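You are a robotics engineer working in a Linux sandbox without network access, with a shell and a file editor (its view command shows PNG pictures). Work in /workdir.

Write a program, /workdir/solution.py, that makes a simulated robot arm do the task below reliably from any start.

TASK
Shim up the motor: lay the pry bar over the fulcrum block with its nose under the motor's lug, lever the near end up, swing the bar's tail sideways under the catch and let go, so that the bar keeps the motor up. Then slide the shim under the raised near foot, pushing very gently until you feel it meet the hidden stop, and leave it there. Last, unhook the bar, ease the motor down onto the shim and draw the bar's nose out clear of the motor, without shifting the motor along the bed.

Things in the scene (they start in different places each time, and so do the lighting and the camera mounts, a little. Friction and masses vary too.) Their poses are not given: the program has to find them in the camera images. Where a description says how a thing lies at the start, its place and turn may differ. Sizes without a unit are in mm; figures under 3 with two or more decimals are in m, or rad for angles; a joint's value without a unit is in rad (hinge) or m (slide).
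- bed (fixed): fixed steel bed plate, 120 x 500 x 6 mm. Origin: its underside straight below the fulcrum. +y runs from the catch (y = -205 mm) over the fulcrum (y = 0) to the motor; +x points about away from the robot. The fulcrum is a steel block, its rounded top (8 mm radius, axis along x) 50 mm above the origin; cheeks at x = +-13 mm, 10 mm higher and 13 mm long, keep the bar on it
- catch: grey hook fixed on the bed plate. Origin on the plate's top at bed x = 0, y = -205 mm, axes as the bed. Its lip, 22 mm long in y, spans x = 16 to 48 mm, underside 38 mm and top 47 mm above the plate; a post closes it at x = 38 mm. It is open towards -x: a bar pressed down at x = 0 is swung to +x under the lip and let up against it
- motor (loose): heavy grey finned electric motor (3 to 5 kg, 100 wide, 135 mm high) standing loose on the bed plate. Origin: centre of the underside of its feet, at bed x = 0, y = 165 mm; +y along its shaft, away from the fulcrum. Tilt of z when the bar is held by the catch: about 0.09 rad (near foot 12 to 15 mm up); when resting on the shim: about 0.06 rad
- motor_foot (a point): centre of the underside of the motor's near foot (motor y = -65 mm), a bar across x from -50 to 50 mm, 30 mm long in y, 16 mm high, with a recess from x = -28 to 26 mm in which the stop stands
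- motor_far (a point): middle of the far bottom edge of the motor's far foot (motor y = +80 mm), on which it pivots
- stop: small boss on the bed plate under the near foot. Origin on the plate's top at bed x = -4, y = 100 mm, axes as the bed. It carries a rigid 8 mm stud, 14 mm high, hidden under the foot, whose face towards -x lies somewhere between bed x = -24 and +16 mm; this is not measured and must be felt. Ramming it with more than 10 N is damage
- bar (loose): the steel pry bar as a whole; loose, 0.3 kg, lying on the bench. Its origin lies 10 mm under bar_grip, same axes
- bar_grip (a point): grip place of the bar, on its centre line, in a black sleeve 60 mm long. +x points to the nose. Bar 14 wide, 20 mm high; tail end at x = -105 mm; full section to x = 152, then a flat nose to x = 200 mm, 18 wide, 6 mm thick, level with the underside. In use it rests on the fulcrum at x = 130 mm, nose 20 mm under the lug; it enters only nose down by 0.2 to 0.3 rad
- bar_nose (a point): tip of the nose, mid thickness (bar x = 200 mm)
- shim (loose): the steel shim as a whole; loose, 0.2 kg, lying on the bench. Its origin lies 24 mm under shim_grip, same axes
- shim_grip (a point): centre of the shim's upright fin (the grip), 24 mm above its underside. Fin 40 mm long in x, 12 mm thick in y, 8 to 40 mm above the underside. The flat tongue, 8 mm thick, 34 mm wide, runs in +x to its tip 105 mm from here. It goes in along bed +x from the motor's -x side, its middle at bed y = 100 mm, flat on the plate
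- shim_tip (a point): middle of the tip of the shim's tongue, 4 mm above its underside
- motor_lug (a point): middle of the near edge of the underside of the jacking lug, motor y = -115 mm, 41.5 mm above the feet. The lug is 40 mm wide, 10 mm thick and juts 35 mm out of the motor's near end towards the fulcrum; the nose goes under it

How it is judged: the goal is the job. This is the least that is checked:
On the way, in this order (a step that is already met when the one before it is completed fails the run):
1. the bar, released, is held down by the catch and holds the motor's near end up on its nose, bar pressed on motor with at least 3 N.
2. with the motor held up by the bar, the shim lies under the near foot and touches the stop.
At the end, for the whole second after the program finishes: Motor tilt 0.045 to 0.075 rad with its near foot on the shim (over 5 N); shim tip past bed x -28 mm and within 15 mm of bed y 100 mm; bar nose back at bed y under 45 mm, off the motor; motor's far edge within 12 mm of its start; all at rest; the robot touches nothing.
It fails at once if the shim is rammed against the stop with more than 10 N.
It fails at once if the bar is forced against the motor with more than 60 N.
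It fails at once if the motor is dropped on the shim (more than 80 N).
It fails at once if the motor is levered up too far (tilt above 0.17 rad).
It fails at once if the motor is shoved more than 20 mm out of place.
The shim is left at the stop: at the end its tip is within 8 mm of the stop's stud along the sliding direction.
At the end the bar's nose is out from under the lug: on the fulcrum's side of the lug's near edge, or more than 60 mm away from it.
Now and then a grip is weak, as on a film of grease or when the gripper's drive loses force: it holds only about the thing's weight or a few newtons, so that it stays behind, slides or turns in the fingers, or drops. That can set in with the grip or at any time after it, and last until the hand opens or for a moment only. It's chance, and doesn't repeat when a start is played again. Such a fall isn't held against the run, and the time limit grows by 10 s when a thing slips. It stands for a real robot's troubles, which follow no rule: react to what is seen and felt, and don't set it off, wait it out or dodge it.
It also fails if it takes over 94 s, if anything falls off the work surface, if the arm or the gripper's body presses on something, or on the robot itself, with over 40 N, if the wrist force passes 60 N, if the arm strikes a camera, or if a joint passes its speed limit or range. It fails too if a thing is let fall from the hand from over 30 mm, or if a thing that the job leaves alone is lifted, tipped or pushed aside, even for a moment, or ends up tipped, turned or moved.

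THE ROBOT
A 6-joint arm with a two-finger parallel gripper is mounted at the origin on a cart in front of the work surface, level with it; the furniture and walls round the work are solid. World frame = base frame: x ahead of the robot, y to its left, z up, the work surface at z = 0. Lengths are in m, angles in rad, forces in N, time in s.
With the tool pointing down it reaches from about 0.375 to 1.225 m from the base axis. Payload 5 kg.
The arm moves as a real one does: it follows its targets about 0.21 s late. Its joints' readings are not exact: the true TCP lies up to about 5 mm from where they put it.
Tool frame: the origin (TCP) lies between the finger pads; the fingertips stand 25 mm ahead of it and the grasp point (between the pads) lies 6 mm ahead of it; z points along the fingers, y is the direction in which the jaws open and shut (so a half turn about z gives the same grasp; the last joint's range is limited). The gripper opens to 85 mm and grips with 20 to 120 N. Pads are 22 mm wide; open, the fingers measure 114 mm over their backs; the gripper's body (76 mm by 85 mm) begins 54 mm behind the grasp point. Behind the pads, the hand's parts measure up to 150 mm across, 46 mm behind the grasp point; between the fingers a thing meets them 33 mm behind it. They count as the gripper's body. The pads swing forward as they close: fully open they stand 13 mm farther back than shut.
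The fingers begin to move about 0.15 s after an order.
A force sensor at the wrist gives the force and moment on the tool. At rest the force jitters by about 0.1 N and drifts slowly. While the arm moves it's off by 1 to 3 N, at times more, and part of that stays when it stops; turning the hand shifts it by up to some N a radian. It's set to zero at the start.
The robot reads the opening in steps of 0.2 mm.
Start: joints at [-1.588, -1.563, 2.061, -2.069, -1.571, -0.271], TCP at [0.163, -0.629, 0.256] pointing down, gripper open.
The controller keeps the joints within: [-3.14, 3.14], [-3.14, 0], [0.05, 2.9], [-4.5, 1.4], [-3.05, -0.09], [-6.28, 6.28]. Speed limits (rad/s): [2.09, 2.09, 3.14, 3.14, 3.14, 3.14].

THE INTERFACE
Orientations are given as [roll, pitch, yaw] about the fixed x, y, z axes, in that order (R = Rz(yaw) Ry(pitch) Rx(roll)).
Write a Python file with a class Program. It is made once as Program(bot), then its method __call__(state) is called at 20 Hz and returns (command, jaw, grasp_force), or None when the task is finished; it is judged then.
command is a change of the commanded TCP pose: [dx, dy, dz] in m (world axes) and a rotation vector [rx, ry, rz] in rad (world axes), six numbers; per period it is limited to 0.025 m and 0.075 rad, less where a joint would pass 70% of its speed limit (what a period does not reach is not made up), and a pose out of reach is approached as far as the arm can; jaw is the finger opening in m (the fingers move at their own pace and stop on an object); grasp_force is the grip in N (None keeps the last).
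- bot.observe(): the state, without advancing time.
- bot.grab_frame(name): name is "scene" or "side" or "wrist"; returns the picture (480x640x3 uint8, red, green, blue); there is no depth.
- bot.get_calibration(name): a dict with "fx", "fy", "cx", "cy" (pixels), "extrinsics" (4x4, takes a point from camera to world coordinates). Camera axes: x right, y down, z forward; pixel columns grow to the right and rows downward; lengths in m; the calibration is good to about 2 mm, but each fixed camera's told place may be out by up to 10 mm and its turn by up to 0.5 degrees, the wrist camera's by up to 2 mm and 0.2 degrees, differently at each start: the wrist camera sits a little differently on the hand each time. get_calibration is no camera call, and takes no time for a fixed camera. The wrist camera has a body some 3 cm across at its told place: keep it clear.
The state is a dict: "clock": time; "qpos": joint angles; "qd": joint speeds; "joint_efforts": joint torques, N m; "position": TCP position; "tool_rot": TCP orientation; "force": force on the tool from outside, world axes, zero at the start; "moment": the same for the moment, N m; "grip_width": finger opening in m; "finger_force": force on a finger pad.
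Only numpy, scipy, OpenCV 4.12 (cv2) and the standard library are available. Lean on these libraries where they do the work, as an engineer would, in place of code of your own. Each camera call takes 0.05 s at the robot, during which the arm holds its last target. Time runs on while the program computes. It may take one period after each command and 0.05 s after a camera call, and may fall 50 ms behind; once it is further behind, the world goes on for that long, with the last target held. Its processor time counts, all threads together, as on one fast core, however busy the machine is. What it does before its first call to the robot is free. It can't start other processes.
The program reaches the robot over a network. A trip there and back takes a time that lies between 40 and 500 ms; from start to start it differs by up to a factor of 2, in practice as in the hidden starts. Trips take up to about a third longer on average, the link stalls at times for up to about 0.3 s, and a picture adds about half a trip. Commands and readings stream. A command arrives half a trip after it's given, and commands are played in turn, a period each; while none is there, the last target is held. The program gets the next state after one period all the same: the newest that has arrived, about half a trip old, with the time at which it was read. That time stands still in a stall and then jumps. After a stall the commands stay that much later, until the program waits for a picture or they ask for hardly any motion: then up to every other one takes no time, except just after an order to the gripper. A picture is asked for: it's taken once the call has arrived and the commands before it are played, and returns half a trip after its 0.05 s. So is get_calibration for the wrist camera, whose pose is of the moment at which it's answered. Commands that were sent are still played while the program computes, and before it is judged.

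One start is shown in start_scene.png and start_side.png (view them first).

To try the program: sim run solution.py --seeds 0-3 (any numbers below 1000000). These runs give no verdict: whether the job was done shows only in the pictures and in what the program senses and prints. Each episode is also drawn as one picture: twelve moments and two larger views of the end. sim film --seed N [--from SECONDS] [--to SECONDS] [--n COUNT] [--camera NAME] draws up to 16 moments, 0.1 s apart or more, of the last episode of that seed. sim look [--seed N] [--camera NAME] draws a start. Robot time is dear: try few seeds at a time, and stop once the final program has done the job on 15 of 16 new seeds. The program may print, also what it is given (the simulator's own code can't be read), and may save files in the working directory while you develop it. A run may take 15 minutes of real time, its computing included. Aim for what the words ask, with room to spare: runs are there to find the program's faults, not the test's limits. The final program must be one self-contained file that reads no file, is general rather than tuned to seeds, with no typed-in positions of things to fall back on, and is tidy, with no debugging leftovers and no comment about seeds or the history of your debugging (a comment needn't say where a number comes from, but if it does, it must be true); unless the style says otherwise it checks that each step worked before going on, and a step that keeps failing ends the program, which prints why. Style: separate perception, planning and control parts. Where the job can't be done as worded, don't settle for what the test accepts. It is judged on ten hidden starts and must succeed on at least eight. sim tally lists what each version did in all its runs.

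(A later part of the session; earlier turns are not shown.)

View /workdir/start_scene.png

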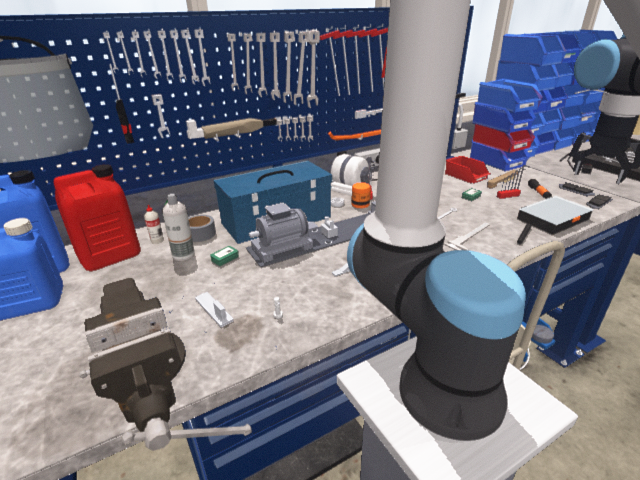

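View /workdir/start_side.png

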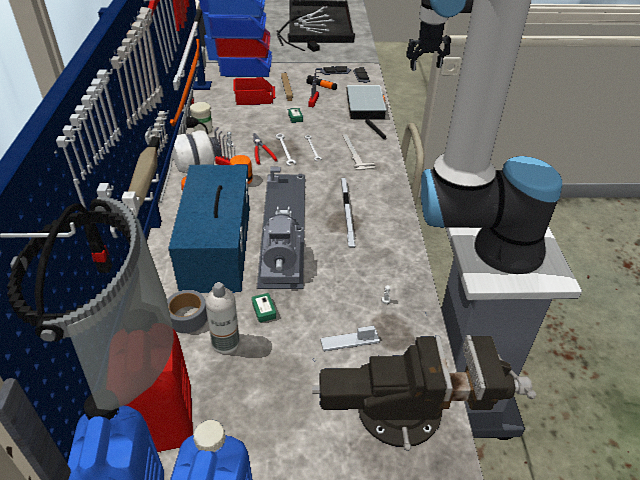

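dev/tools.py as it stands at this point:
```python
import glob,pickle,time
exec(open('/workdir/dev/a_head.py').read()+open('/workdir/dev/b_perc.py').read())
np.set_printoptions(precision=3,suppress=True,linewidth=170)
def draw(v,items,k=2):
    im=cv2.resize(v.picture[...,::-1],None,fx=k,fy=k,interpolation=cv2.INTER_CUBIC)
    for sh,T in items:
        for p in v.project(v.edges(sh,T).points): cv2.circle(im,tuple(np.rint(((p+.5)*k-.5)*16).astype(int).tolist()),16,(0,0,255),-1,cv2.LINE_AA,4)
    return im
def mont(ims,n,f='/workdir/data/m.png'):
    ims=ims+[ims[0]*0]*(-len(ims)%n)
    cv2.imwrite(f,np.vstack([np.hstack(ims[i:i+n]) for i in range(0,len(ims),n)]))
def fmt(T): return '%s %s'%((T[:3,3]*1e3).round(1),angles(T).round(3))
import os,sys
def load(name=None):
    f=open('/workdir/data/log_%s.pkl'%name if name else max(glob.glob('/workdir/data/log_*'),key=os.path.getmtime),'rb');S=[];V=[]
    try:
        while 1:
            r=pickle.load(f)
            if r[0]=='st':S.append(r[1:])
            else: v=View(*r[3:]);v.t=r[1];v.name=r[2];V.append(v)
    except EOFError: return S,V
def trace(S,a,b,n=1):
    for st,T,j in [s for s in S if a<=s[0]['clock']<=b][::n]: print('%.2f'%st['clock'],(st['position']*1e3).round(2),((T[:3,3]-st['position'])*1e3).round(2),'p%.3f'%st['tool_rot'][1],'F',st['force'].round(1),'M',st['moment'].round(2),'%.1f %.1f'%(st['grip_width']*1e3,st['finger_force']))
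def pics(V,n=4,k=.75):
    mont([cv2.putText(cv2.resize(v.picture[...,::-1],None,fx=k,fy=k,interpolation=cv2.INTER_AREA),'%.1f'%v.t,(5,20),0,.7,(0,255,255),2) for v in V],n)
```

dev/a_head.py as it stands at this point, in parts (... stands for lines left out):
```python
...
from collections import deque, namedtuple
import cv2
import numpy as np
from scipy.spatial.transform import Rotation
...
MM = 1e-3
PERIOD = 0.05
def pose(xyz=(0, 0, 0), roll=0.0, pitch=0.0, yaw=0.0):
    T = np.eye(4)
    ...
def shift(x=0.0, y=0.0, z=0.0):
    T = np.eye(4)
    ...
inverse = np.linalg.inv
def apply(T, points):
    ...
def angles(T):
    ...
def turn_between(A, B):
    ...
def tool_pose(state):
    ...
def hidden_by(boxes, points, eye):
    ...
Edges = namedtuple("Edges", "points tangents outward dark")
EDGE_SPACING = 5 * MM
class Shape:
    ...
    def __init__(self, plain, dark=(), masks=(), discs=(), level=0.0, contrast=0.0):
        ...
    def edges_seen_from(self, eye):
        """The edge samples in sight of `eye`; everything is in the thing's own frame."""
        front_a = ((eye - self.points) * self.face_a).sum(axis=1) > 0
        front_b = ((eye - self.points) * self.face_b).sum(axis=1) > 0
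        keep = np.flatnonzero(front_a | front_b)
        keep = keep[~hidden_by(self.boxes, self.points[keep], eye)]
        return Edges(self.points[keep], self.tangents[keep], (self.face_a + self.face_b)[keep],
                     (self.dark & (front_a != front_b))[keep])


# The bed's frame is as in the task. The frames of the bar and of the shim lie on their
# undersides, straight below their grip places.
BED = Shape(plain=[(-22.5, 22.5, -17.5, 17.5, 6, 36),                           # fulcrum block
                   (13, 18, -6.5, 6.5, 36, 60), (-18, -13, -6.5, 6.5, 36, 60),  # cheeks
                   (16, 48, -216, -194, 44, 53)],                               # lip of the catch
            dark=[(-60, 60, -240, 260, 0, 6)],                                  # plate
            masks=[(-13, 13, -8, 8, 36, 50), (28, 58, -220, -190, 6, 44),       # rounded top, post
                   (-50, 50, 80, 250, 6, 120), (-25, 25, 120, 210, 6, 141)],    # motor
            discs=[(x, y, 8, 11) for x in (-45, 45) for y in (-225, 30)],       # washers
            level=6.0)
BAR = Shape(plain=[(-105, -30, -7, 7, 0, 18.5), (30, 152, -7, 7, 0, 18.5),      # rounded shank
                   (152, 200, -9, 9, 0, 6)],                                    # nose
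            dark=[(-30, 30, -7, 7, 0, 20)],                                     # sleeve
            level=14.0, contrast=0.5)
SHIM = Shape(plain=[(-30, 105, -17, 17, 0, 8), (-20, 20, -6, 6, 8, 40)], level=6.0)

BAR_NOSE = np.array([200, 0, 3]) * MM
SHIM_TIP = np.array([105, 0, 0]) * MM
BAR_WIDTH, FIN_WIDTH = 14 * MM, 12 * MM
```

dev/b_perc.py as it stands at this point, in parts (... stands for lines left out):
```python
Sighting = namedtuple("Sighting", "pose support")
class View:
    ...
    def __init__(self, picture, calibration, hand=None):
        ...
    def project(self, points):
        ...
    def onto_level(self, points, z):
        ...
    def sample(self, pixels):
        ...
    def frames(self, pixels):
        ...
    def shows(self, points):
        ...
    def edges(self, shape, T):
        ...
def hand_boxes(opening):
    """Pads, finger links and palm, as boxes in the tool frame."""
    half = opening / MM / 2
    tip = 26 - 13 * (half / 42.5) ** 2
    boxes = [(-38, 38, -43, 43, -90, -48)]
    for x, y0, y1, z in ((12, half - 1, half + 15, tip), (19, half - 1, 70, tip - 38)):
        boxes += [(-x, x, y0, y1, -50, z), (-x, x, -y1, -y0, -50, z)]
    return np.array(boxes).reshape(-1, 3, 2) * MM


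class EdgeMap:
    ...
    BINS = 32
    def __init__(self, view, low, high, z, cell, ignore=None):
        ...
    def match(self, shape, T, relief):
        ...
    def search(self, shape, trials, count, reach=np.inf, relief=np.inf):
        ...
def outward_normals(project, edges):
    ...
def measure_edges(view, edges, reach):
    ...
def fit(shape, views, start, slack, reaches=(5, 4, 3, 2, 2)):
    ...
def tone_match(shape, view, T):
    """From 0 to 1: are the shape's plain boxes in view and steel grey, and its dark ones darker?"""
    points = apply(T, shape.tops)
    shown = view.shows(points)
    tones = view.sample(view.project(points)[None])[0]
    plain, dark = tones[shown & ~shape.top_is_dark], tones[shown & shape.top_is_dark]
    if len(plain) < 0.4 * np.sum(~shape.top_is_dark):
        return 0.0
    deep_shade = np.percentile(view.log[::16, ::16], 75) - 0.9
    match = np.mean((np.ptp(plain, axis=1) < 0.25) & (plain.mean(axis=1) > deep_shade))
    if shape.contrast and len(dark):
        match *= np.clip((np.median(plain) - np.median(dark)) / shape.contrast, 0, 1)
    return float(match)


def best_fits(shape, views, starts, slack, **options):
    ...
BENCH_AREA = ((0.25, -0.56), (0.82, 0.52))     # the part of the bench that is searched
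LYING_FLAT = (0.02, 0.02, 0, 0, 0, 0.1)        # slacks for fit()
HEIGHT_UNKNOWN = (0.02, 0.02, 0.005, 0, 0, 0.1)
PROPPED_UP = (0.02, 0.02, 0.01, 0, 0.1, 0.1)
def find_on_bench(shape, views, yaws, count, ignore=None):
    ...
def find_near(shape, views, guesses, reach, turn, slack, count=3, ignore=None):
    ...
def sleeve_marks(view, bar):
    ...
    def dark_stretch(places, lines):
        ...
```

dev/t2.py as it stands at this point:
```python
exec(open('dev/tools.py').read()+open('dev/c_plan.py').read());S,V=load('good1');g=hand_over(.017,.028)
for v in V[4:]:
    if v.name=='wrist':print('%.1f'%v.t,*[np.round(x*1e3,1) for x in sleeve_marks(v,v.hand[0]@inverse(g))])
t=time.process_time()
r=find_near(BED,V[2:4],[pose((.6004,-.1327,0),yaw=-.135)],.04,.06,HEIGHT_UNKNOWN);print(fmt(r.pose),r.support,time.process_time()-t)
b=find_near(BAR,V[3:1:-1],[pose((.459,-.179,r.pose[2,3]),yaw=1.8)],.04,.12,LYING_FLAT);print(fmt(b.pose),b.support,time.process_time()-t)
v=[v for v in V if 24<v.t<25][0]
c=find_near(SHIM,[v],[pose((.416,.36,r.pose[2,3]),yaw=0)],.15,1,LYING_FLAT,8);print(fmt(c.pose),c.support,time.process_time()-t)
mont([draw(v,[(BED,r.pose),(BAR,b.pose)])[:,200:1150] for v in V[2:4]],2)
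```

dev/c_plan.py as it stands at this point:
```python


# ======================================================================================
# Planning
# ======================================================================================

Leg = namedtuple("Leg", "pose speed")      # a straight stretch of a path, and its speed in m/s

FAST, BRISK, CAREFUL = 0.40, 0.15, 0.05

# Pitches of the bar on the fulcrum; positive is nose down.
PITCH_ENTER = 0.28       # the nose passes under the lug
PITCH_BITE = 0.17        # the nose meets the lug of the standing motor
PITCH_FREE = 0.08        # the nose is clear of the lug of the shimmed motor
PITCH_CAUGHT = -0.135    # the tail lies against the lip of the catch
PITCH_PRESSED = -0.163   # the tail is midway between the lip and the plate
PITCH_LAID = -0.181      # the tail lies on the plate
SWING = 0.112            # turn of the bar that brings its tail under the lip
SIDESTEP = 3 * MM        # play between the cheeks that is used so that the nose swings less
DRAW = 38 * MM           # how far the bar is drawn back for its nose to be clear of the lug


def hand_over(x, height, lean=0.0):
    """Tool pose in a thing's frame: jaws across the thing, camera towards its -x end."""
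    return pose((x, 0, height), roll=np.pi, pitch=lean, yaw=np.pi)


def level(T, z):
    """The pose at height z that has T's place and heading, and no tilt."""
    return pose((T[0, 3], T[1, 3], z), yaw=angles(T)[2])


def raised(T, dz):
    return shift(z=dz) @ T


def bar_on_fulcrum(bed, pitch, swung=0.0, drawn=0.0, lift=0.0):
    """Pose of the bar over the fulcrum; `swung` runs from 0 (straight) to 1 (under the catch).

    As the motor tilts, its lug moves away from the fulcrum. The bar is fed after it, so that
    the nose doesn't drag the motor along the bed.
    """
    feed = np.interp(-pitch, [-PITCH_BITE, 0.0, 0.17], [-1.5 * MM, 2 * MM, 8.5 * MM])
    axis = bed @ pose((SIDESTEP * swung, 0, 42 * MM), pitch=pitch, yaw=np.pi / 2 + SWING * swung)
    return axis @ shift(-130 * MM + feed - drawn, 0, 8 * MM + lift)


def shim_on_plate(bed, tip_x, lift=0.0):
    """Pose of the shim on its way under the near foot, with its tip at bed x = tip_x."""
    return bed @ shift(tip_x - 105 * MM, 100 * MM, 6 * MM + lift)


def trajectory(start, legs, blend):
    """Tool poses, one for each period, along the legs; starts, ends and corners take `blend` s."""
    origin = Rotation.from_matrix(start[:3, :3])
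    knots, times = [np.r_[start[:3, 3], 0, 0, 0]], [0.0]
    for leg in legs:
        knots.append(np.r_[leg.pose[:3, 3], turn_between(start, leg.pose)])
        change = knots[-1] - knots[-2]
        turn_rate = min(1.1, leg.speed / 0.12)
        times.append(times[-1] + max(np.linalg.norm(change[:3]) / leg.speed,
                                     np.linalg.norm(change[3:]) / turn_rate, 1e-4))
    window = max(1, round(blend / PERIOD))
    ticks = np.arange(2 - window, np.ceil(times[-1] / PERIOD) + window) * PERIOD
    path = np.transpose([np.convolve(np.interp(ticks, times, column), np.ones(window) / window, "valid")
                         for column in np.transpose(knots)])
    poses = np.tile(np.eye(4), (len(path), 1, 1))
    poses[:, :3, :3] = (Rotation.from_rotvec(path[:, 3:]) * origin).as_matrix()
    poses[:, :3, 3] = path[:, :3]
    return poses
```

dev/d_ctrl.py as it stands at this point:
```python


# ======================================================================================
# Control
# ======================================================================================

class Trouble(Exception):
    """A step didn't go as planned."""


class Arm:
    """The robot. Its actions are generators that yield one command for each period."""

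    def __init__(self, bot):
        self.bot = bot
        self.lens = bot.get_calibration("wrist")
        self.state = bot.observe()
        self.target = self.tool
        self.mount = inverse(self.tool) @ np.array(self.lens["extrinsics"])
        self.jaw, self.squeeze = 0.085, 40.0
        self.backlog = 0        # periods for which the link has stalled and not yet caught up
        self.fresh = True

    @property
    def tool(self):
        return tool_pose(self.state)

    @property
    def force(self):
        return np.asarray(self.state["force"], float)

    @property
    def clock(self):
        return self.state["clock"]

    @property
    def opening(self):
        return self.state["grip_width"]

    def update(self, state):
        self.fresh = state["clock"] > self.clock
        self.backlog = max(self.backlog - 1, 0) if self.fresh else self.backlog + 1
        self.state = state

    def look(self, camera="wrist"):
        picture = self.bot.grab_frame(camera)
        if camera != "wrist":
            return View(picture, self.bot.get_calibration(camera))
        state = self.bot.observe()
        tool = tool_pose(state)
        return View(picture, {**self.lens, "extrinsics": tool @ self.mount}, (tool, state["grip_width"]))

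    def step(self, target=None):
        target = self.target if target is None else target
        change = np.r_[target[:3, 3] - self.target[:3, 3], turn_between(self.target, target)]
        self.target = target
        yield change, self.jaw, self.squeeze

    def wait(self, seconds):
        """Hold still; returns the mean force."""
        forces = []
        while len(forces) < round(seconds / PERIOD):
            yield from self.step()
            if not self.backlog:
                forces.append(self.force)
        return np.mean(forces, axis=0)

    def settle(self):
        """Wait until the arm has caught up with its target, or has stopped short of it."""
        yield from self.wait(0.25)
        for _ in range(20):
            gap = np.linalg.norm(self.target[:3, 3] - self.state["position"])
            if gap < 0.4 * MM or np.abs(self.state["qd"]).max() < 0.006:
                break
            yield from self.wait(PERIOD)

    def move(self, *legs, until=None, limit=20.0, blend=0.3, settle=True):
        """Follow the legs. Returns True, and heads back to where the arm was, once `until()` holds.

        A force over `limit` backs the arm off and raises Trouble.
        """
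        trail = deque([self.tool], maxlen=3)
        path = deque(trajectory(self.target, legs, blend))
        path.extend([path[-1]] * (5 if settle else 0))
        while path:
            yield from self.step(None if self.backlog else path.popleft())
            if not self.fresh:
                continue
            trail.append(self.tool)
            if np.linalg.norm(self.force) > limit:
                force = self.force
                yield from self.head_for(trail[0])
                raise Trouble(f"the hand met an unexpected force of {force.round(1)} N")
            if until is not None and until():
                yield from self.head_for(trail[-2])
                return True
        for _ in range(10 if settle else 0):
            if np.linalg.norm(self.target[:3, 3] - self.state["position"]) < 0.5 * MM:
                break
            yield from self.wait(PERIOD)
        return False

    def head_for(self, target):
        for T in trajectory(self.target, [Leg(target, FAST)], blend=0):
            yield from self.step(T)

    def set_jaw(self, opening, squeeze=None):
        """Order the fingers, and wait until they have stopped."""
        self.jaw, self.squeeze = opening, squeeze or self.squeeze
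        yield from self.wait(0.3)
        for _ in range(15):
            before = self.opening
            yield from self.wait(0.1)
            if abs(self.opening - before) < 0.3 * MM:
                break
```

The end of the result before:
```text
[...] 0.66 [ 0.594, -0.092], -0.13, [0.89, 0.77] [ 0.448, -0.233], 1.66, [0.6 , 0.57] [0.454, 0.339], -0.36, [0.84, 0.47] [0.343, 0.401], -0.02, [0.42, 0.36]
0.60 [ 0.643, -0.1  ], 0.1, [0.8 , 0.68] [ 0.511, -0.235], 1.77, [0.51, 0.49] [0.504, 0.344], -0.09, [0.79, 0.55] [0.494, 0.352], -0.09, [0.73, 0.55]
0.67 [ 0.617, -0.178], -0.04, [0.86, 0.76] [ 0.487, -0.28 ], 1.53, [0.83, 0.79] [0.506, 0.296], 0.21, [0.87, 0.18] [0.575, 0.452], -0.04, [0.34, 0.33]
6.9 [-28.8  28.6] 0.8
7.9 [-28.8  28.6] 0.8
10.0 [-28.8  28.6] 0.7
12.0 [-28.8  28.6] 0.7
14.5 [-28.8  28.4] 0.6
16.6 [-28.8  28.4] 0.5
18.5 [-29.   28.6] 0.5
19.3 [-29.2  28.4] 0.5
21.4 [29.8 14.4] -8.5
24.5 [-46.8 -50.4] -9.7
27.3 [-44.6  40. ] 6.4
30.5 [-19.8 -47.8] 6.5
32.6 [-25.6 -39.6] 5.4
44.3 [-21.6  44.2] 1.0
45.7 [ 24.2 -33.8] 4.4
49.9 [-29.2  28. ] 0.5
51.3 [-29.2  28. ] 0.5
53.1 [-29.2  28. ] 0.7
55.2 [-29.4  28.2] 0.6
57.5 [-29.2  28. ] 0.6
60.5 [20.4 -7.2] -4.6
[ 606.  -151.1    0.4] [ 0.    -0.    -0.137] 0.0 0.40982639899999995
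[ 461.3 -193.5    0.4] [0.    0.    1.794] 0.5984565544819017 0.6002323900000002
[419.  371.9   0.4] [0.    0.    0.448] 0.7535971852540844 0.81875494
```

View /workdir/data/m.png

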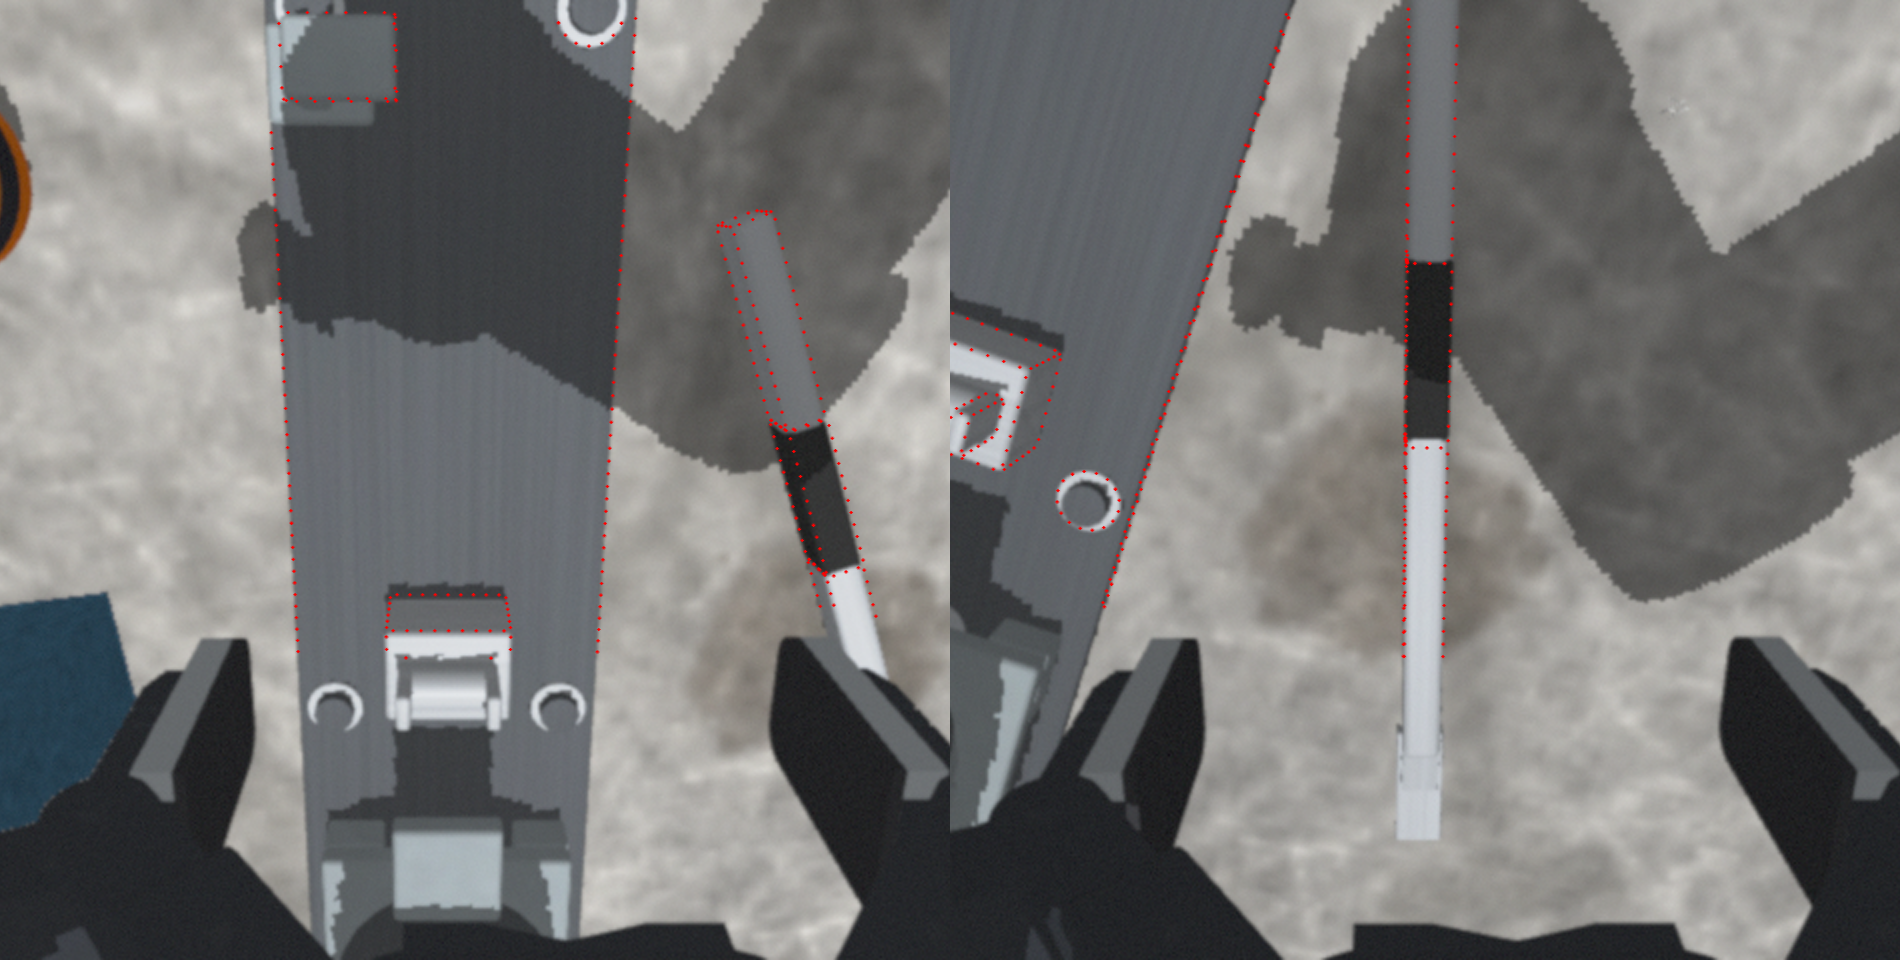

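```bash
cd /workdir; python3 - <<'E'
s=open('dev/a_head.py').read()
s=s.replace("(-105, -30, -7, 7, 0, 18.5), (30, 152,","(-105, -29, -7, 7, 0, 18.5), (29, 152,").replace("(-30, 30, -7, 7, 0, 20)","(-29, 29, -7, 7, 0, 20)")
open('dev/a_head.py','w').write(s)
s=open('dev/b_perc.py').read()
s=s.replace("(-38, 38, -43, 43, -90, -48)","(-22, 22, -43, 43, -100, -58)").replace("(19, half - 1, 70, tip - 38)","(19, half - 1, 75, tip - 54)").replace("-50, z)","-100, z)")
s=s.replace("np.percentile(view.log[::16, ::16], 75) - 0.9","np.percentile(view.log[::16, ::16], 75) - (0.9 if view.hand is None else 1.4)")
open('dev/b_perc.py','w').write(s)

s=open('dev/c_plan.py').read()
a=s.index("FAST, BRISK");b=s.index("def hand_over")
s=s[:a]+'''FAST, BRISK, CAREFUL, GENTLE, CREEP = 0.40, 0.15, 0.05, 0.02, 0.004

# Pitches of the bar on the fulcrum; positive is nose down.
PITCH_ENTER = 0.28       # the nose passes under the lug
PITCH_BITE = 0.17        # the nose meets the lug of the standing motor
PITCH_FREE = 0.08        # the nose is clear of the lug of the shimmed motor
PITCH_SHIMMED = -0.02    # the nose leaves the lug of the shimmed motor
PITCH_CAUGHT = -0.135    # the tail lies against the lip of the catch
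PITCH_PRESSED = -0.166   # the tail is midway between the lip and the plate
PITCH_LAID = -0.181      # the tail of the drawn bar lies on the plate
SWING = 0.12             # turn of the bar that brings its tail under the lip
SIDESTEP = 3 * MM        # play between the cheeks that is used so that the nose swings less
DRAW = 38 * MM           # how far the bar is drawn back for its nose to be clear of the lug
HOVER = 2.5 * MM         # gap kept under a thing that is moved along a surface
CARRY_HEIGHT = 78 * MM   # of a carried thing's underside: over the cheeks and small clutter

# Places of the shim's tip along bed x.
TIP_OUTSIDE = -67 * MM   # short of the plate's edge
TIP_ENTERED = -46 * MM   # past the edges of the plate and the foot
TIP_NEAREST = -31 * MM   # short of the nearest place that the stop can have
TIP_FARTHEST = 23 * MM   # past the farthest

Seat = namedtuple("Seat", "side lift pitch swung drawn")


'''+s[b:]
s=s.replace('''def level(T''','''BAR_GRIP = hand_over(17 * MM, 28 * MM)            # the sleeve's end that is nearest to the balance
SHIM_GRIP = hand_over(-6 * MM, 37 * MM, lean=0.1)  # leans the gripper's body away from the motor


def level(T''')
s=s.replace('''def shim_on_plate''','''def seat_of(bed, bar):
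    """How the bar lies over the fulcrum: bar_on_fulcrum's terms, and its offset to the side."""
    local = inverse(bed) @ bar
    _, pitch, yaw = angles(local)
    swung = (yaw - np.pi / 2) / SWING
    offset = (inverse(bar_on_fulcrum(bed, pitch, swung)) @ bar)[:3, 3]
    return Seat(SIDESTEP * swung - offset[1], offset[2], pitch, swung, -offset[0])


def between_cheeks(seat):
    return abs(seat.side) < 10 * MM and abs(seat.swung) < 3 and seat.drawn < 65 * MM


def on_fulcrum(seat):
    return between_cheeks(seat) and abs(seat.lift) < 8 * MM


def catch_overlap(seat):
    """How much of the tail's width lies under the lip; negative if none of it does."""
    if not on_fulcrum(seat) or seat.pitch > PITCH_CAUGHT + 0.04:
        return -np.inf
    return seat.side + 205 * MM * SWING * seat.swung + BAR_WIDTH / 2 - 16 * MM


def bar_route(bed, bar):
    """Poses that carry the bar, level, from where it hangs to over the fulcrum."""
    over = level(bar_on_fulcrum(bed, 0, drawn=DRAW), bed[2, 3] + CARRY_HEIGHT)
    if (inverse(bed) @ bar)[0, 3] > -90 * MM:
        return [level(bar, max(over[2, 3], bar[2, 3])), over]
    return [shift(*(-90 * MM * bed[:3, 0])) @ over, over]


def shim_on_plate''')
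s=s.replace('''def trajectory''','''def shim_let_go(bed, tip_x):
    """Pose of the released shim: it overhangs the plate, so its rear end sinks to the bench."""
    on_plate = tip_x + 60 * MM
    pitch = -np.arcsin(6 * MM / (135 * MM - on_plate))
    return bed @ pose((-60 * MM, 100 * MM, 6 * MM), pitch=pitch) @ shift(on_plate - 105 * MM)


def shim_route(bed, shim):
    """Poses that carry the shim round the motor, from where it lies to before the near foot."""
    before = shim_on_plate(bed, TIP_OUTSIDE - 12 * MM, CARRY_HEIGHT - 6 * MM)
    x, y, _ = (inverse(before) @ shim)[:3, 3]
    return [level(shim, before[2, 3]), before @ shift(min(x, 0), y), before]


def trajectory''')
open('dev/c_plan.py','w').write(s)
E
cat > dev/d_ctrl.py <<'E'


# ======================================================================================
# Control
# ======================================================================================

WIDE, AJAR = 85 * MM, 38 * MM       # jaw openings
LIGHT, FIRM = 20.0, 100.0           # grips, in N
LAG = 7                             # periods from a command until its effect is read back


class Trouble(Exception):
    """A step didn't go as planned, and may be tried again."""


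class Failure(Exception):
    """The job can't go on."""


class Arm:
    """The robot. Its actions are generators that yield one command for each period."""

    def __init__(self, bot):
        self.bot = bot
        self.lens = bot.get_calibration("wrist")
        self.state = bot.observe()
        self.target = self.tool
        self.mount = inverse(self.tool) @ np.array(self.lens["extrinsics"])
        self.jaw, self.squeeze = WIDE, LIGHT
        self.held_width = None      # while this is set, every move watches the grip
        self.fresh = True           # the state is newer than the one before it
        self.backlog = 0            # periods for which the link has stalled and not yet caught up

    @property
    def tool(self):
        return tool_pose(self.state)

    @property
    def force(self):
        return np.asarray(self.state["force"], float)

    @property
    def opening(self):
        return self.state["grip_width"]

    def update(self, state):
        self.fresh = state["clock"] > self.state["clock"]
        self.backlog = max(self.backlog - 1, 0) if self.fresh else self.backlog + 1
        self.state = state

    def look(self, camera="wrist"):
        picture = self.bot.grab_frame(camera)
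        if camera != "wrist":
            return View(picture, self.bot.get_calibration(camera))
        state = self.bot.observe()
        tool = tool_pose(state)
        return View(picture, {**self.lens, "extrinsics": tool @ self.mount}, (tool, state["grip_width"]))

    def step(self, target=None):
        target = self.target if target is None else target
        change = np.r_[target[:3, 3] - self.target[:3, 3], turn_between(self.target, target)]
        self.target = target
        yield change, self.jaw, self.squeeze

    def wait(self, seconds):
        """Hold still; returns the mean force."""
        forces = []
        while len(forces) < round(seconds / PERIOD):
            yield from self.step()
            if self.fresh:
                forces.append(self.force)
        return np.mean(forces, axis=0)

    def move(self, *legs, until=None, limit=15.0, blend=0.3, rewind=LAG):
        """Follow the legs, pausing whenever the link stalls.

        As soon as `until()` holds, the last `rewind` periods of the path are taken back and True
        is returned. A force over `limit`, or a failing grip, raises Trouble.
        """
        path = deque(trajectory(self.target, legs, blend))
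        path.extend([path[-1]] * LAG)
        trail = deque([self.target], maxlen=rewind + 1)
        while path:
            if self.backlog:
                yield from self.step()
            else:
                trail.append(path.popleft())
                yield from self.step(trail[-1])
            if not self.fresh:
                continue
            self.check_grip()
            force = self.force
            blocked = np.linalg.norm(force) > limit
            if blocked or (until is not None and until()):
                for T in trajectory(self.target, [Leg(trail[0], FAST)], blend=0):
                    yield from self.step(T)
                yield from self.wait(LAG * PERIOD)
                if blocked:
                    raise Trouble(f"the hand met an unexpected force of {force.round(1)} N")
                return True
        return False

    def settle(self):
        """Wait for the arm to come to rest."""
        for _ in range(12):
            if np.abs(self.state["qd"]).max() < 0.012:
                break
            yield from self.wait(PERIOD)

    def check_grip(self):
        if self.held_width is None:
            return
        if self.opening < self.held_width / 2:
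            raise Trouble("the fingers are empty")
        if self.opening > self.held_width + 2.5 * MM:
            raise Trouble("the thing lies askew in the fingers")
        if self.state["finger_force"] < 0.6 * self.squeeze:
            raise Trouble("the grip has lost its force")

    def grasp(self, width, squeeze):
        """Close softly on a thing of this width, then tighten; open and close anew if the grip is poor."""
        for tries_left in (2, 1, 0):
            self.jaw, self.squeeze = width + 5 * MM, LIGHT
            yield from self.wait(0.15)
            for self.jaw in np.linspace(width + 4 * MM, width - 3 * MM, 7):
                yield from self.wait(PERIOD)
            self.jaw = 0.0
            # The pads swing forward as they tighten: the hand rises to match.
            for self.squeeze in np.arange(LIGHT, squeeze + 1, 20):
                yield from self.step(raised(self.target, 0.05 * MM))
            yield from self.wait(0.35)
            self.held_width = width
            try:
                return self.check_grip()
            except Trouble:
                yield from self.release()
                if not tries_left:
                    raise

    def release(self):
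        self.held_width, self.jaw = None, AJAR
        for _ in range(30):
            yield from self.wait(PERIOD)
            if self.opening > AJAR - 2 * MM:
                break
E
cat > dev/e_job.py <<'E'


# ======================================================================================
# The job
# ======================================================================================

TRIES = 4
SEEN = 0.4              # least support at which a thing counts as seen where it is expected
RECOGNISED = 0.52       # and in a wide search
LOADED = 3.0            # least upward force on the hand, in N, while the bar bears the motor


class Job:
    def __init__(self, arm):
        self.arm = arm
        self.bed = self.bar = self.shim = None      # where the things were last seen or left
        self.shim_hints = []
        self.grip = BAR_GRIP                        # the tool's pose in the held bar's frame
        self.marks = None                           # where the held bar's sleeve was first seen

    def run(self):
        try:
            yield from self.survey()
            yield from self.persist("propping the motor up", self.prop_motor,
                                    lambda: self.recover_bar(PITCH_BITE))
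            yield from self.locate_shim()
            yield from self.persist("placing the shim", self.place_shim, self.recover_shim)
            yield from self.persist("lowering the motor", self.lower_motor,
                                    lambda: self.recover_bar(PITCH_SHIMMED))
            self.say("done: the motor rests on the shim and the bar is clear")
        except (Trouble, Failure) as reason:
            self.say(f"giving up: {reason}")

    def say(self, text):
        print(f"{self.arm.state['clock']:5.1f} s  {text}")

    def persist(self, name, attempt, recover):
        for _ in range(TRIES):
            try:
                return (yield from attempt())
            except Trouble as trouble:
                reason = str(trouble)
            self.say(f"trouble in {name}: {reason}")
            yield from recover()
        raise Failure(f"{name} failed {TRIES} times, at last because {reason}")

    # ---- Looking --------------------------------------------------------------------

    def travel(self, goal, *onward):
        """Take the empty hand to `goal` over the top of the motor and of the things round it."""
        here = self.arm.target
        legs = [Leg(goal, FAST), *onward]
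        if np.linalg.norm((goal - here)[:2, 3]) > 0.04:
            legs = [Leg(raised(T, max(0.19 - T[2, 3], 0)), FAST) for T in (here, goal)] + legs
        yield from self.arm.move(*legs)

    def view_from(self, tool):
        arm = self.arm
        if arm.target[2, 3] < 0.16:
            yield from arm.move(Leg(raised(arm.target, 0.19 - arm.target[2, 3]), FAST))
        arm.jaw = WIDE
        yield from self.travel(tool)
        yield from arm.settle()
        return arm.look()

    def survey(self):
        """Find the things roughly with the fixed cameras, then the bed and the bar closely."""
        side, scene = self.arm.look("side"), self.arm.look("scene")
        bed = find_on_bench(BED, [side], np.arange(-0.5, 0.51, 0.025), 3)[0].pose
        bar = find_on_bench(BAR, [side], np.pi / 2 + np.arange(-0.8, 0.81, 0.04), 8, (BED, bed))[0].pose
        shims = find_on_bench(SHIM, [side, scene], np.arange(-1, 1.01, 0.07), 8, (BED, bed))
        self.shim_hints = [shims[0].pose]
        for reach in (0.04, 0.12):
            along_bed = level(bed, 0) @ pose(yaw=np.pi / 2)
            over_bed = yield from self.view_from(along_bed @ hand_over(-0.11, 0.17 + reach))
            over_bar = yield from self.view_from(level(bar, 0) @ hand_over(0.01, 0.15 + reach))
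            bed, bed_support = find_near(BED, [over_bed, over_bar], [level(bed, 0)], reach, 0.05,
                                         HEIGHT_UNKNOWN)
            bar, bar_support = find_near(BAR, [over_bar, over_bed], [level(bar, bed[2, 3])],
                                         reach + 0.02, 0.15, LYING_FLAT)
            self.say(f"bed seen with support {bed_support:.2f}, bar with {bar_support:.2f}")
            if min(bed_support, bar_support) > SEEN:
                self.bed, self.bar = bed, bar
                return
        raise Failure("can't make out the bed and the bar")

    def locate_shim(self):
        """Look for the shim where it seems to be, then along the bench."""
        (near, right), (far, left) = BENCH_AREA
        sweep = [shift(0.65 * near + 0.35 * far, y) for y in np.arange(left - 0.2, right + 0.3, -0.25)]
        for hint in self.shim_hints + sweep:
            guess = level(hint, self.bed[2, 3])
            heading = pose(guess[:3, 3], yaw=np.clip(angles(guess)[2], -0.7, 0.7))
            view = yield from self.view_from(heading @ hand_over(0.04, 0.25))
            found = find_near(SHIM, [view], [guess], 0.04, 0.2, LYING_FLAT)
            if found.support < RECOGNISED + 0.1:
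                wide = find_near(SHIM, [view], [guess], 0.15, 1.5, LYING_FLAT, 8, (BED, self.bed))
                found = max(found, wide, key=lambda sighting: sighting.support)
            self.say(f"shim seen with support {found.support:.2f}")
            if found.support > RECOGNISED:
                self.shim = found.pose
                return
        raise Failure("can't find the shim standing on the bench")

    def inspect(self, shape, guesses, reach, turn):
        """Find a thing that may lie propped up, in two pictures from above the first guess."""
        views = []
        for side in (-0.035, 0.035):
            spot = level(guesses[0], self.bed[2, 3]) @ shift(y=side)
            views.append((yield from self.view_from(spot @ hand_over(0.02, 0.22))))
        return find_near(shape, views, guesses, reach, turn, PROPPED_UP, count=2)

    # ---- The bar --------------------------------------------------------------------

    def lever(self, speed, *seat, **seat_terms):
        """The leg that takes the held bar to bar_on_fulcrum(...)."""
        return Leg(bar_on_fulcrum(self.bed, *seat, **seat_terms) @ self.grip, speed)

    def held_bar(self):
        return self.arm.tool @ inverse(self.grip)

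    def reach_for(self, tool):
        self.arm.jaw = AJAR
        yield from self.travel(raised(tool, 0.04), Leg(tool, 0.1))

    def grasp_bar(self):
        arm = self.arm
        yield from self.reach_for(self.bar @ BAR_GRIP)
        yield from arm.grasp(BAR_WIDTH, FIRM)
        self.grip, self.marks = BAR_GRIP, self.see_sleeve()
        (rear, front), middle = self.marks
        if abs(front - rear - 58 * MM) > 4 * MM or abs(front + rear) > 16 * MM or abs(middle) > 4 * MM:
            raise Trouble("the sleeve isn't in the fingers as planned")
        # The bed was measured with the same camera, so an error in its mount drops out here.
        self.grip = shift(-(rear + front) / 2, -middle) @ BAR_GRIP

    def see_sleeve(self):
        view = self.arm.look()
        return sleeve_marks(view, view.hand[0] @ inverse(BAR_GRIP))

    def check_bar(self, tolerance=1.5 * MM, complaint="the bar has slipped in the fingers"):
        if np.abs(self.see_sleeve()[0] - self.marks[0]).max() > tolerance:
            raise Trouble(complaint)

    def check_load(self):
        self.check_bar()
        if self.arm.force[2] < LOADED:
            raise Trouble("the motor's weight isn't felt on the bar")

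    def leave_bar(self, complaint):
        """Let go of the bar, see that it stays where it is, and lift the hand away."""
        self.bar = self.held_bar()
        yield from self.arm.release()
        self.check_bar(3.5 * MM, complaint)
        yield from self.arm.move(Leg(raised(self.arm.target, 0.03), BRISK),
                                 Leg(raised(self.arm.target, 0.12), FAST))

    def prop_motor(self):
        arm, seat = self.arm, seat_of(self.bed, self.bar)
        overlap = catch_overlap(seat) if seat.drawn < 12 * MM else -np.inf
        if overlap > 10 * MM:
            return
        yield from self.grasp_bar()
        pitches = [PITCH_PRESSED]
        if overlap < -2 * MM:
            yield from self.insert_bar(seat)
            pitches = np.linspace(PITCH_BITE, PITCH_PRESSED, 8)
        yield from arm.move(*[self.lever(0.04, pitch) for pitch in pitches], limit=45)
        self.check_load()
        yield from arm.move(self.lever(0.025, PITCH_PRESSED, swung=1), limit=45)
        self.check_load()
        caught = yield from arm.move(self.lever(CREEP, PITCH_CAUGHT + 0.035, swung=1),
                                     until=lambda: arm.force[2] < 1, limit=45)
        if not caught:
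            raise Trouble("the catch didn't take the bar's load")
        yield from self.leave_bar("the bar didn't stay under the catch")
        self.say("the catch holds the bar, and the bar holds the motor up")

    def insert_bar(self, seat):
        """Bring the held bar over the fulcrum, unless it lies there, and its nose under the lug."""
        arm, drawn = self.arm, seat.drawn
        if not on_fulcrum(seat):
            drawn = DRAW - 5 * MM
            yield from arm.move(Leg(raised(arm.target, 0.02), BRISK), limit=35)
            self.check_bar()
            yield from arm.move(*[Leg(T @ self.grip, 0.2) for T in bar_route(self.bed, self.held_bar())])
            self.check_bar()
        yield from arm.move(self.lever(CAREFUL, PITCH_ENTER, drawn=drawn, lift=HOVER),
                            self.lever(CAREFUL, PITCH_ENTER, lift=HOVER))
        self.check_bar()

    def lower_motor(self):
        arm, seat = self.arm, seat_of(self.bed, self.bar)
        if apply(inverse(self.bed) @ self.bar, BAR_NOSE)[1] < 40 * MM:
            return
        if not on_fulcrum(seat):
            raise Failure("the bar has come off the fulcrum with its nose at the motor")
        yield from self.grasp_bar()
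        pitch = seat.pitch
        if catch_overlap(seat) > -2 * MM and seat.drawn < 12 * MM:
            pitch = PITCH_PRESSED
            yield from arm.move(self.lever(GENTLE, pitch, seat.swung), limit=45)
            self.check_load()
            yield from arm.move(self.lever(0.025, pitch), limit=45)
        yield from arm.move(*[self.lever(GENTLE, p, drawn=max(seat.drawn - 4 * MM, 0))
                              for p in np.linspace(pitch, PITCH_FREE, 8)], limit=45)
        self.check_bar(2.5 * MM)
        yield from arm.move(self.lever(CAREFUL, PITCH_FREE, drawn=seat.drawn, lift=HOVER),
                            self.lever(CAREFUL, PITCH_FREE, drawn=DRAW, lift=HOVER),
                            self.lever(CAREFUL, PITCH_LAID, drawn=DRAW + 5 * MM, lift=1.5 * MM), limit=20)
        self.check_bar(2.5 * MM)
        yield from self.leave_bar("the bar didn't stay where it was laid")

    def recover_bar(self, resting_pitch):
        """Set the bar down, if it is still in the hand, and see where it lies."""
        arm = self.arm
        holding, arm.held_width = arm.held_width is not None, None
        yield from arm.wait(LAG * PERIOD)
        seat = seat_of(self.bed, self.held_bar())
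        if holding and arm.opening > BAR_WIDTH / 2:
            if not between_cheeks(seat) or seat.lift < -8 * MM:
                yield from self.set_down(self.bar @ BAR_GRIP)
            elif seat.drawn > 22 * MM:
                yield from self.set_down(self.lever(0, PITCH_LAID, drawn=DRAW + 5 * MM).pose)
            elif seat.pitch > resting_pitch:
                arm.squeeze = LIGHT
                yield from arm.move(self.lever(GENTLE, resting_pitch, drawn=seat.drawn, lift=HOVER),
                                    until=lambda: arm.force[2] > 6, limit=55)
            elif arm.force[2] > 1:
                speed = CREEP if catch_overlap(seat) > -2 * MM else GENTLE
                yield from arm.move(self.lever(speed, resting_pitch, seat.swung),
                                    until=lambda: arm.force[2] < 1, limit=55)
        last = self.held_bar() if holding else self.bar
        yield from arm.release()
        guesses, seat = [level(last, self.bed[2, 3] + 3 * MM)], seat_of(self.bed, last)
        if abs(seat.side) < 50 * MM:
            guesses += [bar_on_fulcrum(self.bed, pitch, drawn=seat.drawn)
                        for pitch in (PITCH_PRESSED, PITCH_SHIMMED, PITCH_BITE)]
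        self.bar, support = yield from self.inspect(BAR, guesses, 0.07, 0.5)
        self.say(f"bar seen with support {support:.2f}")
        if support < SEEN:
            raise Failure("can't find the bar lying upright")
        seat = seat_of(self.bed, self.bar)
        if on_fulcrum(seat):
            self.bar = raised(self.bar, -seat.lift)
        elif abs(self.bar[2, 3] - self.bed[2, 3]) < 2.5 * MM and abs(seat.pitch) < 0.02:
            self.bar = level(self.bar, self.bed[2, 3])

    def set_down(self, tool):
        """Lower a thing that may hang askew, held lightly so that it can right itself on landing."""
        arm = self.arm
        arm.squeeze = LIGHT
        height = max(arm.target[2, 3] - tool[2, 3], HOVER)
        yield from arm.move(Leg(raised(tool, height), BRISK),
                            Leg(raised(tool, min(height, 0.018)), 0.1), Leg(raised(tool, HOVER), GENTLE),
                            until=lambda: arm.force[2] > 8 or arm.opening < 5 * MM, limit=55)

    # ---- The shim -------------------------------------------------------------------

    def slide(self, speed, tip_x, lift):
        """The leg that takes the held shim to shim_on_plate(...)."""
        return Leg(shim_on_plate(self.bed, tip_x, lift) @ SHIM_GRIP, speed)

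    def tip_of(self, shim):
        """The shim's tip: its bed x, and its offsets from the track and from the plate's top."""
        return apply(inverse(self.bed) @ shim, SHIM_TIP) - (0, 100 * MM, 6 * MM)

    def ordered_tip(self):
        return self.tip_of(self.arm.target @ inverse(SHIM_GRIP))

    def under_foot(self, tip):
        return TIP_OUTSIDE + 12 * MM < tip[0] < TIP_FARTHEST + 5 * MM and abs(tip[1]) < 25 * MM

    def resistance(self, force):
        return -force @ self.bed[:3, 0]

    def place_shim(self):
        arm, tip = self.arm, self.tip_of(self.shim)
        yield from self.reach_for(self.shim @ SHIM_GRIP)
        yield from arm.grasp(FIN_WIDTH, LIGHT)
        tip_x = TIP_OUTSIDE
        if self.under_foot(tip):
            tip_x = tip[0] - 5 * MM
            yield from arm.move(self.slide(GENTLE, tip_x, HOVER))
        else:
            route = [Leg(T @ SHIM_GRIP, 0.3) for T in shim_route(self.bed, self.shim)]
            yield from arm.move(Leg(raised(arm.target, 0.03), 0.1), *route,
                                self.slide(BRISK, tip_x, 0.015), self.slide(CAREFUL, tip_x, HOVER))
        if tip_x < TIP_NEAREST:
            idle = yield from arm.wait(0.2)
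            if (yield from arm.move(self.slide(0.012, max(tip_x, TIP_ENTERED), HOVER),
                                    self.slide(GENTLE, TIP_NEAREST, HOVER), rewind=2 * LAG,
                                    until=lambda: self.resistance(arm.force - idle) > 3)):
                raise Trouble("the shim caught on its way under the foot")
        yield from self.touch_plate()
        tip_x = yield from self.feel_for_stop()
        yield from arm.release()
        yield from arm.move(Leg(shift(*(-0.015 * self.bed[:3, 0])) @ raised(arm.target, 0.07), BRISK))
        yield from arm.settle()
        seen = find_near(SHIM_IN_PLACE, [arm.look()], [shim_let_go(self.bed, tip_x)], 0.015, 0.03, LYING_FLAT)
        tip = self.tip_of(seen.pose)
        self.say(f"stop felt at bed x = {tip_x / MM:.1f} mm; shim's tip seen at {tip[0] / MM:.1f} mm, "
                 f"{tip[1] / MM:.1f} mm off its track, with support {seen.support:.2f}")
        if abs(tip[0] - tip_x) > 6 * MM or abs(tip[1]) > 8 * MM:
            raise Trouble("the shim isn't seen where the stop was felt")

    def touch_plate(self):
        """Lower the shim until it lies on the plate, without pressing on it."""
        arm = self.arm
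        idle = yield from arm.wait(0.2)
        touched = yield from arm.move(self.slide(CREEP, self.ordered_tip()[0], -3 * MM), blend=0.1,
                                      until=lambda: arm.force[2] - idle[2] > 0.9, rewind=LAG + 1, limit=25)
        if not touched:
            raise Trouble("the plate isn't felt under the shim")

    def feel_for_stop(self):
        """Creep on until the shim meets something, and make sure that it is firm. Returns the tip's x."""
        arm, lift = self.arm, self.ordered_tip()[2]
        recent = deque([self.resistance((yield from arm.wait(0.2)))] * 10, maxlen=50)

        def touching():
            recent.append(self.resistance(arm.force))
            return recent[-1] - np.median(recent) > 0.9

        for _ in range(5):
            if not (yield from arm.move(self.slide(2.2 * MM, TIP_FARTHEST, lift), blend=0.1,
                                        until=touching, rewind=2 * LAG)):
                raise Trouble("the stop isn't felt anywhere along the shim's way")
            idle = np.median(recent)
            firm = yield from arm.move(self.slide(0.7 * MM, self.ordered_tip()[0] + 2 * MM, lift), blend=0,
                                       until=lambda: self.resistance(arm.force) - idle > 2.8)
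            pressed = self.resistance((yield from arm.wait(0.3))) - idle
            if firm and pressed > 1.5:
                return self.tip_of(arm.tool @ inverse(SHIM_GRIP))[0]
            recent.extend([idle + pressed] * recent.maxlen)
        raise Trouble("the shim rubs, or gives way in the fingers")

    def recover_shim(self):
        """Set the shim down, if it is still in the hand, and see where it lies."""
        arm = self.arm
        holding, arm.held_width = arm.held_width is not None, None
        last = arm.tool @ inverse(SHIM_GRIP) if holding else self.shim
        yield from arm.wait(LAG * PERIOD)
        if holding and arm.opening > FIN_WIDTH / 2 and not self.under_foot(self.ordered_tip() - (8 * MM, 0, 0)):
            clear_places = self.shim, shim_on_plate(self.bed, TIP_OUTSIDE - 12 * MM, -6 * MM)
            place = min(clear_places, key=lambda T: np.linalg.norm((T - last)[:2, 3]))
            yield from self.set_down(place @ SHIM_GRIP)
            last = arm.tool @ inverse(SHIM_GRIP)
        yield from arm.release()
        tip = self.tip_of(last)
        if self.under_foot(tip):
            seen = yield from self.inspect(SHIM_IN_PLACE, [shim_let_go(self.bed, min(tip[0], 0))], 0.05, 0.15)
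            self.say(f"shim seen at the foot with support {seen.support:.2f}")
            if seen.support > SEEN:
                self.shim = seen.pose
                return
        self.shim_hints = [last]
        yield from self.locate_shim()


class Program:
    def __init__(self, bot):
        self.arm = Arm(bot)
        self.commands = Job(self.arm).run()

    def __call__(self, state):
        self.arm.update(state)
        return next(self.commands, None)
E
python3 - <<'E'
s=open('/workdir/dev/a_head.py').read()
s=s.replace('''
BAR_NOSE''','''SHIM_IN_PLACE = Shape(plain=[(-30, 40, -17, 17, 0, 8), (-20, 20, -6, 6, 8, 40)],
                      masks=[(39, 105, -17.5, 17.5, -0.5, 8.5)], level=6.0)     # tip under the motor

BAR_NOSE''')
open('/workdir/dev/a_head.py','w').write(s)
E
cat > dev/mk <<'E'
cd /workdir; cat dev/{a_head,b_perc,c_plan,d_ctrl,e_job}.py > solution.py; cat solution.py dev/z_log.py > dev/logged.py
E
cat >> dev/z_log.py <<'E'
_see=Job.see_sleeve
def see(s):
    r=_see(s);a=s.arm;q=seat_of(s.bed,s.held_bar());print('      %.1f'%a.state['clock'],(r[0]*1e3).round(1),round(r[1]*1e3,1),a.force.round(1),'p%.3f'%q.pitch);return r
Job.see_sleeve=see
_tp=Job.touch_plate
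def tp(s):
    yield from _tp(s);print('      touch',(s.ordered_tip()*1e3).round(1),'bed z %.1f'%(s.bed[2,3]*1e3))
Job.touch_plate=tp
_fs=Job.feel_for_stop
def fs(s):
    g=_fs(s);F=[]
    try:
        while 1: c=next(g);F.append(s.resistance(s.arm.force));yield c
    except StopIteration as e: return e.value
    finally: print('      push peak %.1f'%(max(F)-np.median(F)))
Job.feel_for_stop=fs
E
sed -i "s/a.clock,/a.state['clock'],/" dev/z_log.py; bash dev/mk; sim run dev/logged.py --seeds 1-4
```

```text
seed 1: stopped at 15.75 s: the force at the wrist passed 60 N (15.75 s, 0.64 s of it while the program computed)
  peaks (forces smoothed over 0.04 s; joint_speed as a share of its limit): {'wrist_N': 60.62, 'joint_speed': 0.35}
  printed:
    log 5805577
      4.8 s  bed seen with support 0.78, bar with 0.53
          7.6 [-29.8  26.8] -1.1 [-2.1  1.2  5.1] p0.000
          8.5 [-29.8  26.8] -1.1 [ 0.1  0.2 -3.1] p-0.000
          10.5 [-29.8  26.8] -1.2 [ 0.3  0.  -3. ] p-0.000
          12.6 [-29.8  26.8] -1.2 [ 0.   0.1 -2.5] p0.280
          14.7 [-29.8  26.8] -1.3 [  0.4 -17.4   9.4] p-0.160
seed 2: ran (69.86 s, 0.71 s of it while the program computed)
  peaks (forces smoothed over 0.04 s; joint_speed as a share of its limit): {'wrist_N': 27.57, 'joint_speed': 0.59}
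  printed:
    log 5867434
      4.7 s  bed seen with support 0.71, bar with 0.64
          7.8 [-31.6  26. ] 0.5 [-1.6  2.3  7.9] p0.000
          8.7 [-31.8  25.8] 0.5 [ 0.4 -0.2 -3.4] p-0.000
          10.7 [-31.8  25.8] 0.5 [ 0.7  0.4 -2.9] p-0.000
          12.9 [-31.6  25.8] 0.4 [-0.2  0.2 -2.6] p0.280
          15.1 [-31.8  25.6] 0.3 [ -6.1 -23.1  12.1] p-0.158
          16.5 [-31.8  25.8] 0.3 [-13.9 -13.   18.5] p-0.163
          19.3 [-32.6  25.2] 0.1 [ 0.1 -0.   0.1] p-0.128
     20.7 s  the catch holds the bar, and the bar holds the motor up
     23.1 s  shim seen with support 0.69
          touch [-31.   -0.    0.2] bed z -0.6
          push peak 3.8
     55.1 s  stop felt at bed x = 1.5 mm; shim's tip seen at 2.6 mm, 1.1 mm off its track, with support 0.70
          59.5 [-29.2  28.2] 0.3 [0.7 0.1 1.7] p-0.125
          60.6 [-29.2  28. ] 0.2 [ -7.6 -13.6  15.8] p-0.161
          64.2 [-29.4  28.2] 0.4 [ 0.6  1.6 -0.5] p0.077
          66.6 [-29.2  28.2] 0.3 [ 0.1  0.3 -2.9] p-0.179
          67.2 [-29.2  28. ] 0.4 [-0.1 -0.1 -0.1] p-0.181
     68.5 s  done: the motor rests on the shim and the bar is clear
seed 3: ran (29.93 s, 1.42 s of it while the program computed)
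  peaks (forces smoothed over 0.04 s; joint_speed as a share of its limit): {'wrist_N': 29.43, 'joint_speed': 0.57}
  printed:
    log 5623885
      4.7 s  bed seen with support 0.73, bar with 0.62
          7.6 [-31.2  26. ] 0.4 [-2.1  2.2  7.6] p0.000
          8.6 [-31.2  26. ] 0.2 [ 0.1 -0.  -3.1] p-0.000
          10.7 [-31.2  26. ] 0.2 [ 0.4 -0.1 -3.3] p-0.000
          12.9 [-31.2  26. ] 0.2 [ 0.1  0.1 -3.3] p0.280
          15.4 [-31.4  25.8] 0.2 [ -1.  -19.1   8.5] p-0.162
          16.9 [-31.4  26. ] 0.2 [-15.6 -10.6  20.8] p-0.163
          19.6 [-32.   25.6] -0.0 [-0.  -0.1 -0.3] p-0.127
     20.8 s  the catch holds the bar, and the bar holds the motor up
     23.1 s  shim seen with support 0.48
     24.6 s  shim seen with support 0.37
     26.4 s  shim seen with support 0.39
     28.3 s  shim seen with support 0.38
     28.3 s  giving up: can't find the shim standing on the bench
seed 4: ran (63.13 s, 0.74 s of it while the program computed)
  peaks (forces smoothed over 0.04 s; joint_speed as a share of its limit): {'wrist_N': 29.05, 'joint_speed': 0.5}
  printed:
    log 5693900
      4.7 s  bed seen with support 0.73, bar with 0.65
          7.6 [-30.   27.2] -0.1 [-1.8  1.9  6.9] p0.000
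          8.5 [-30.   27.2] 0.0 [-0.3  0.3 -3.1] p-0.000
          10.5 [-30.   27.2] 0.1 [-0.1  0.  -3. ] p-0.000
          12.6 [-30.   27.2] -0.0 [ 0.2  0.1 -3. ] p0.280
          14.7 [-30.   27.2] -0.2 [ -7.  -24.5  12.1] p-0.158
          16.2 [-30.2  27.2] -0.1 [-14.2 -14.3  14.3] p-0.163
          18.7 [-31.2  26.4] -0.3 [-0.1 -0.  -0. ] p-0.132
     19.9 s  the catch holds the bar, and the bar holds the motor up
     22.2 s  shim seen with support 0.62
          touch [-31.    0.    0.4] bed z -1.3
          push peak 3.6
     48.3 s  stop felt at bed x = -10.6 mm; shim's tip seen at -10.1 mm, 0.7 mm off its track, with support 0.68
          52.8 [-29.2  28.2] -0.2 [-2.  -0.2  2.7] p-0.128
          53.8 [-29.  28.] -0.2 [ -7.4 -13.7  15. ] p-0.161
          57.6 [-29.2  28. ] -0.0 [1.4 3.  0.3] p0.079
          60.0 [-29.  28.] -0.1 [ 0.1 -0.  -3. ] p-0.179
          60.6 [-29.2  27.6] 0.1 [-0.1  0.1  0.1] p-0.181
     61.8 s  done: the motor rests on the shim and the bar is clear
seed 1 drawn, picture: /workdir/pics/film_81_1.png
seed 2 drawn, picture: /workdir/pics/film_81_2.png
seed 3 drawn, picture: /workdir/pics/film_81_3.png
seed 4 drawn, picture: /workdir/pics/film_81_4.png
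4 run
```

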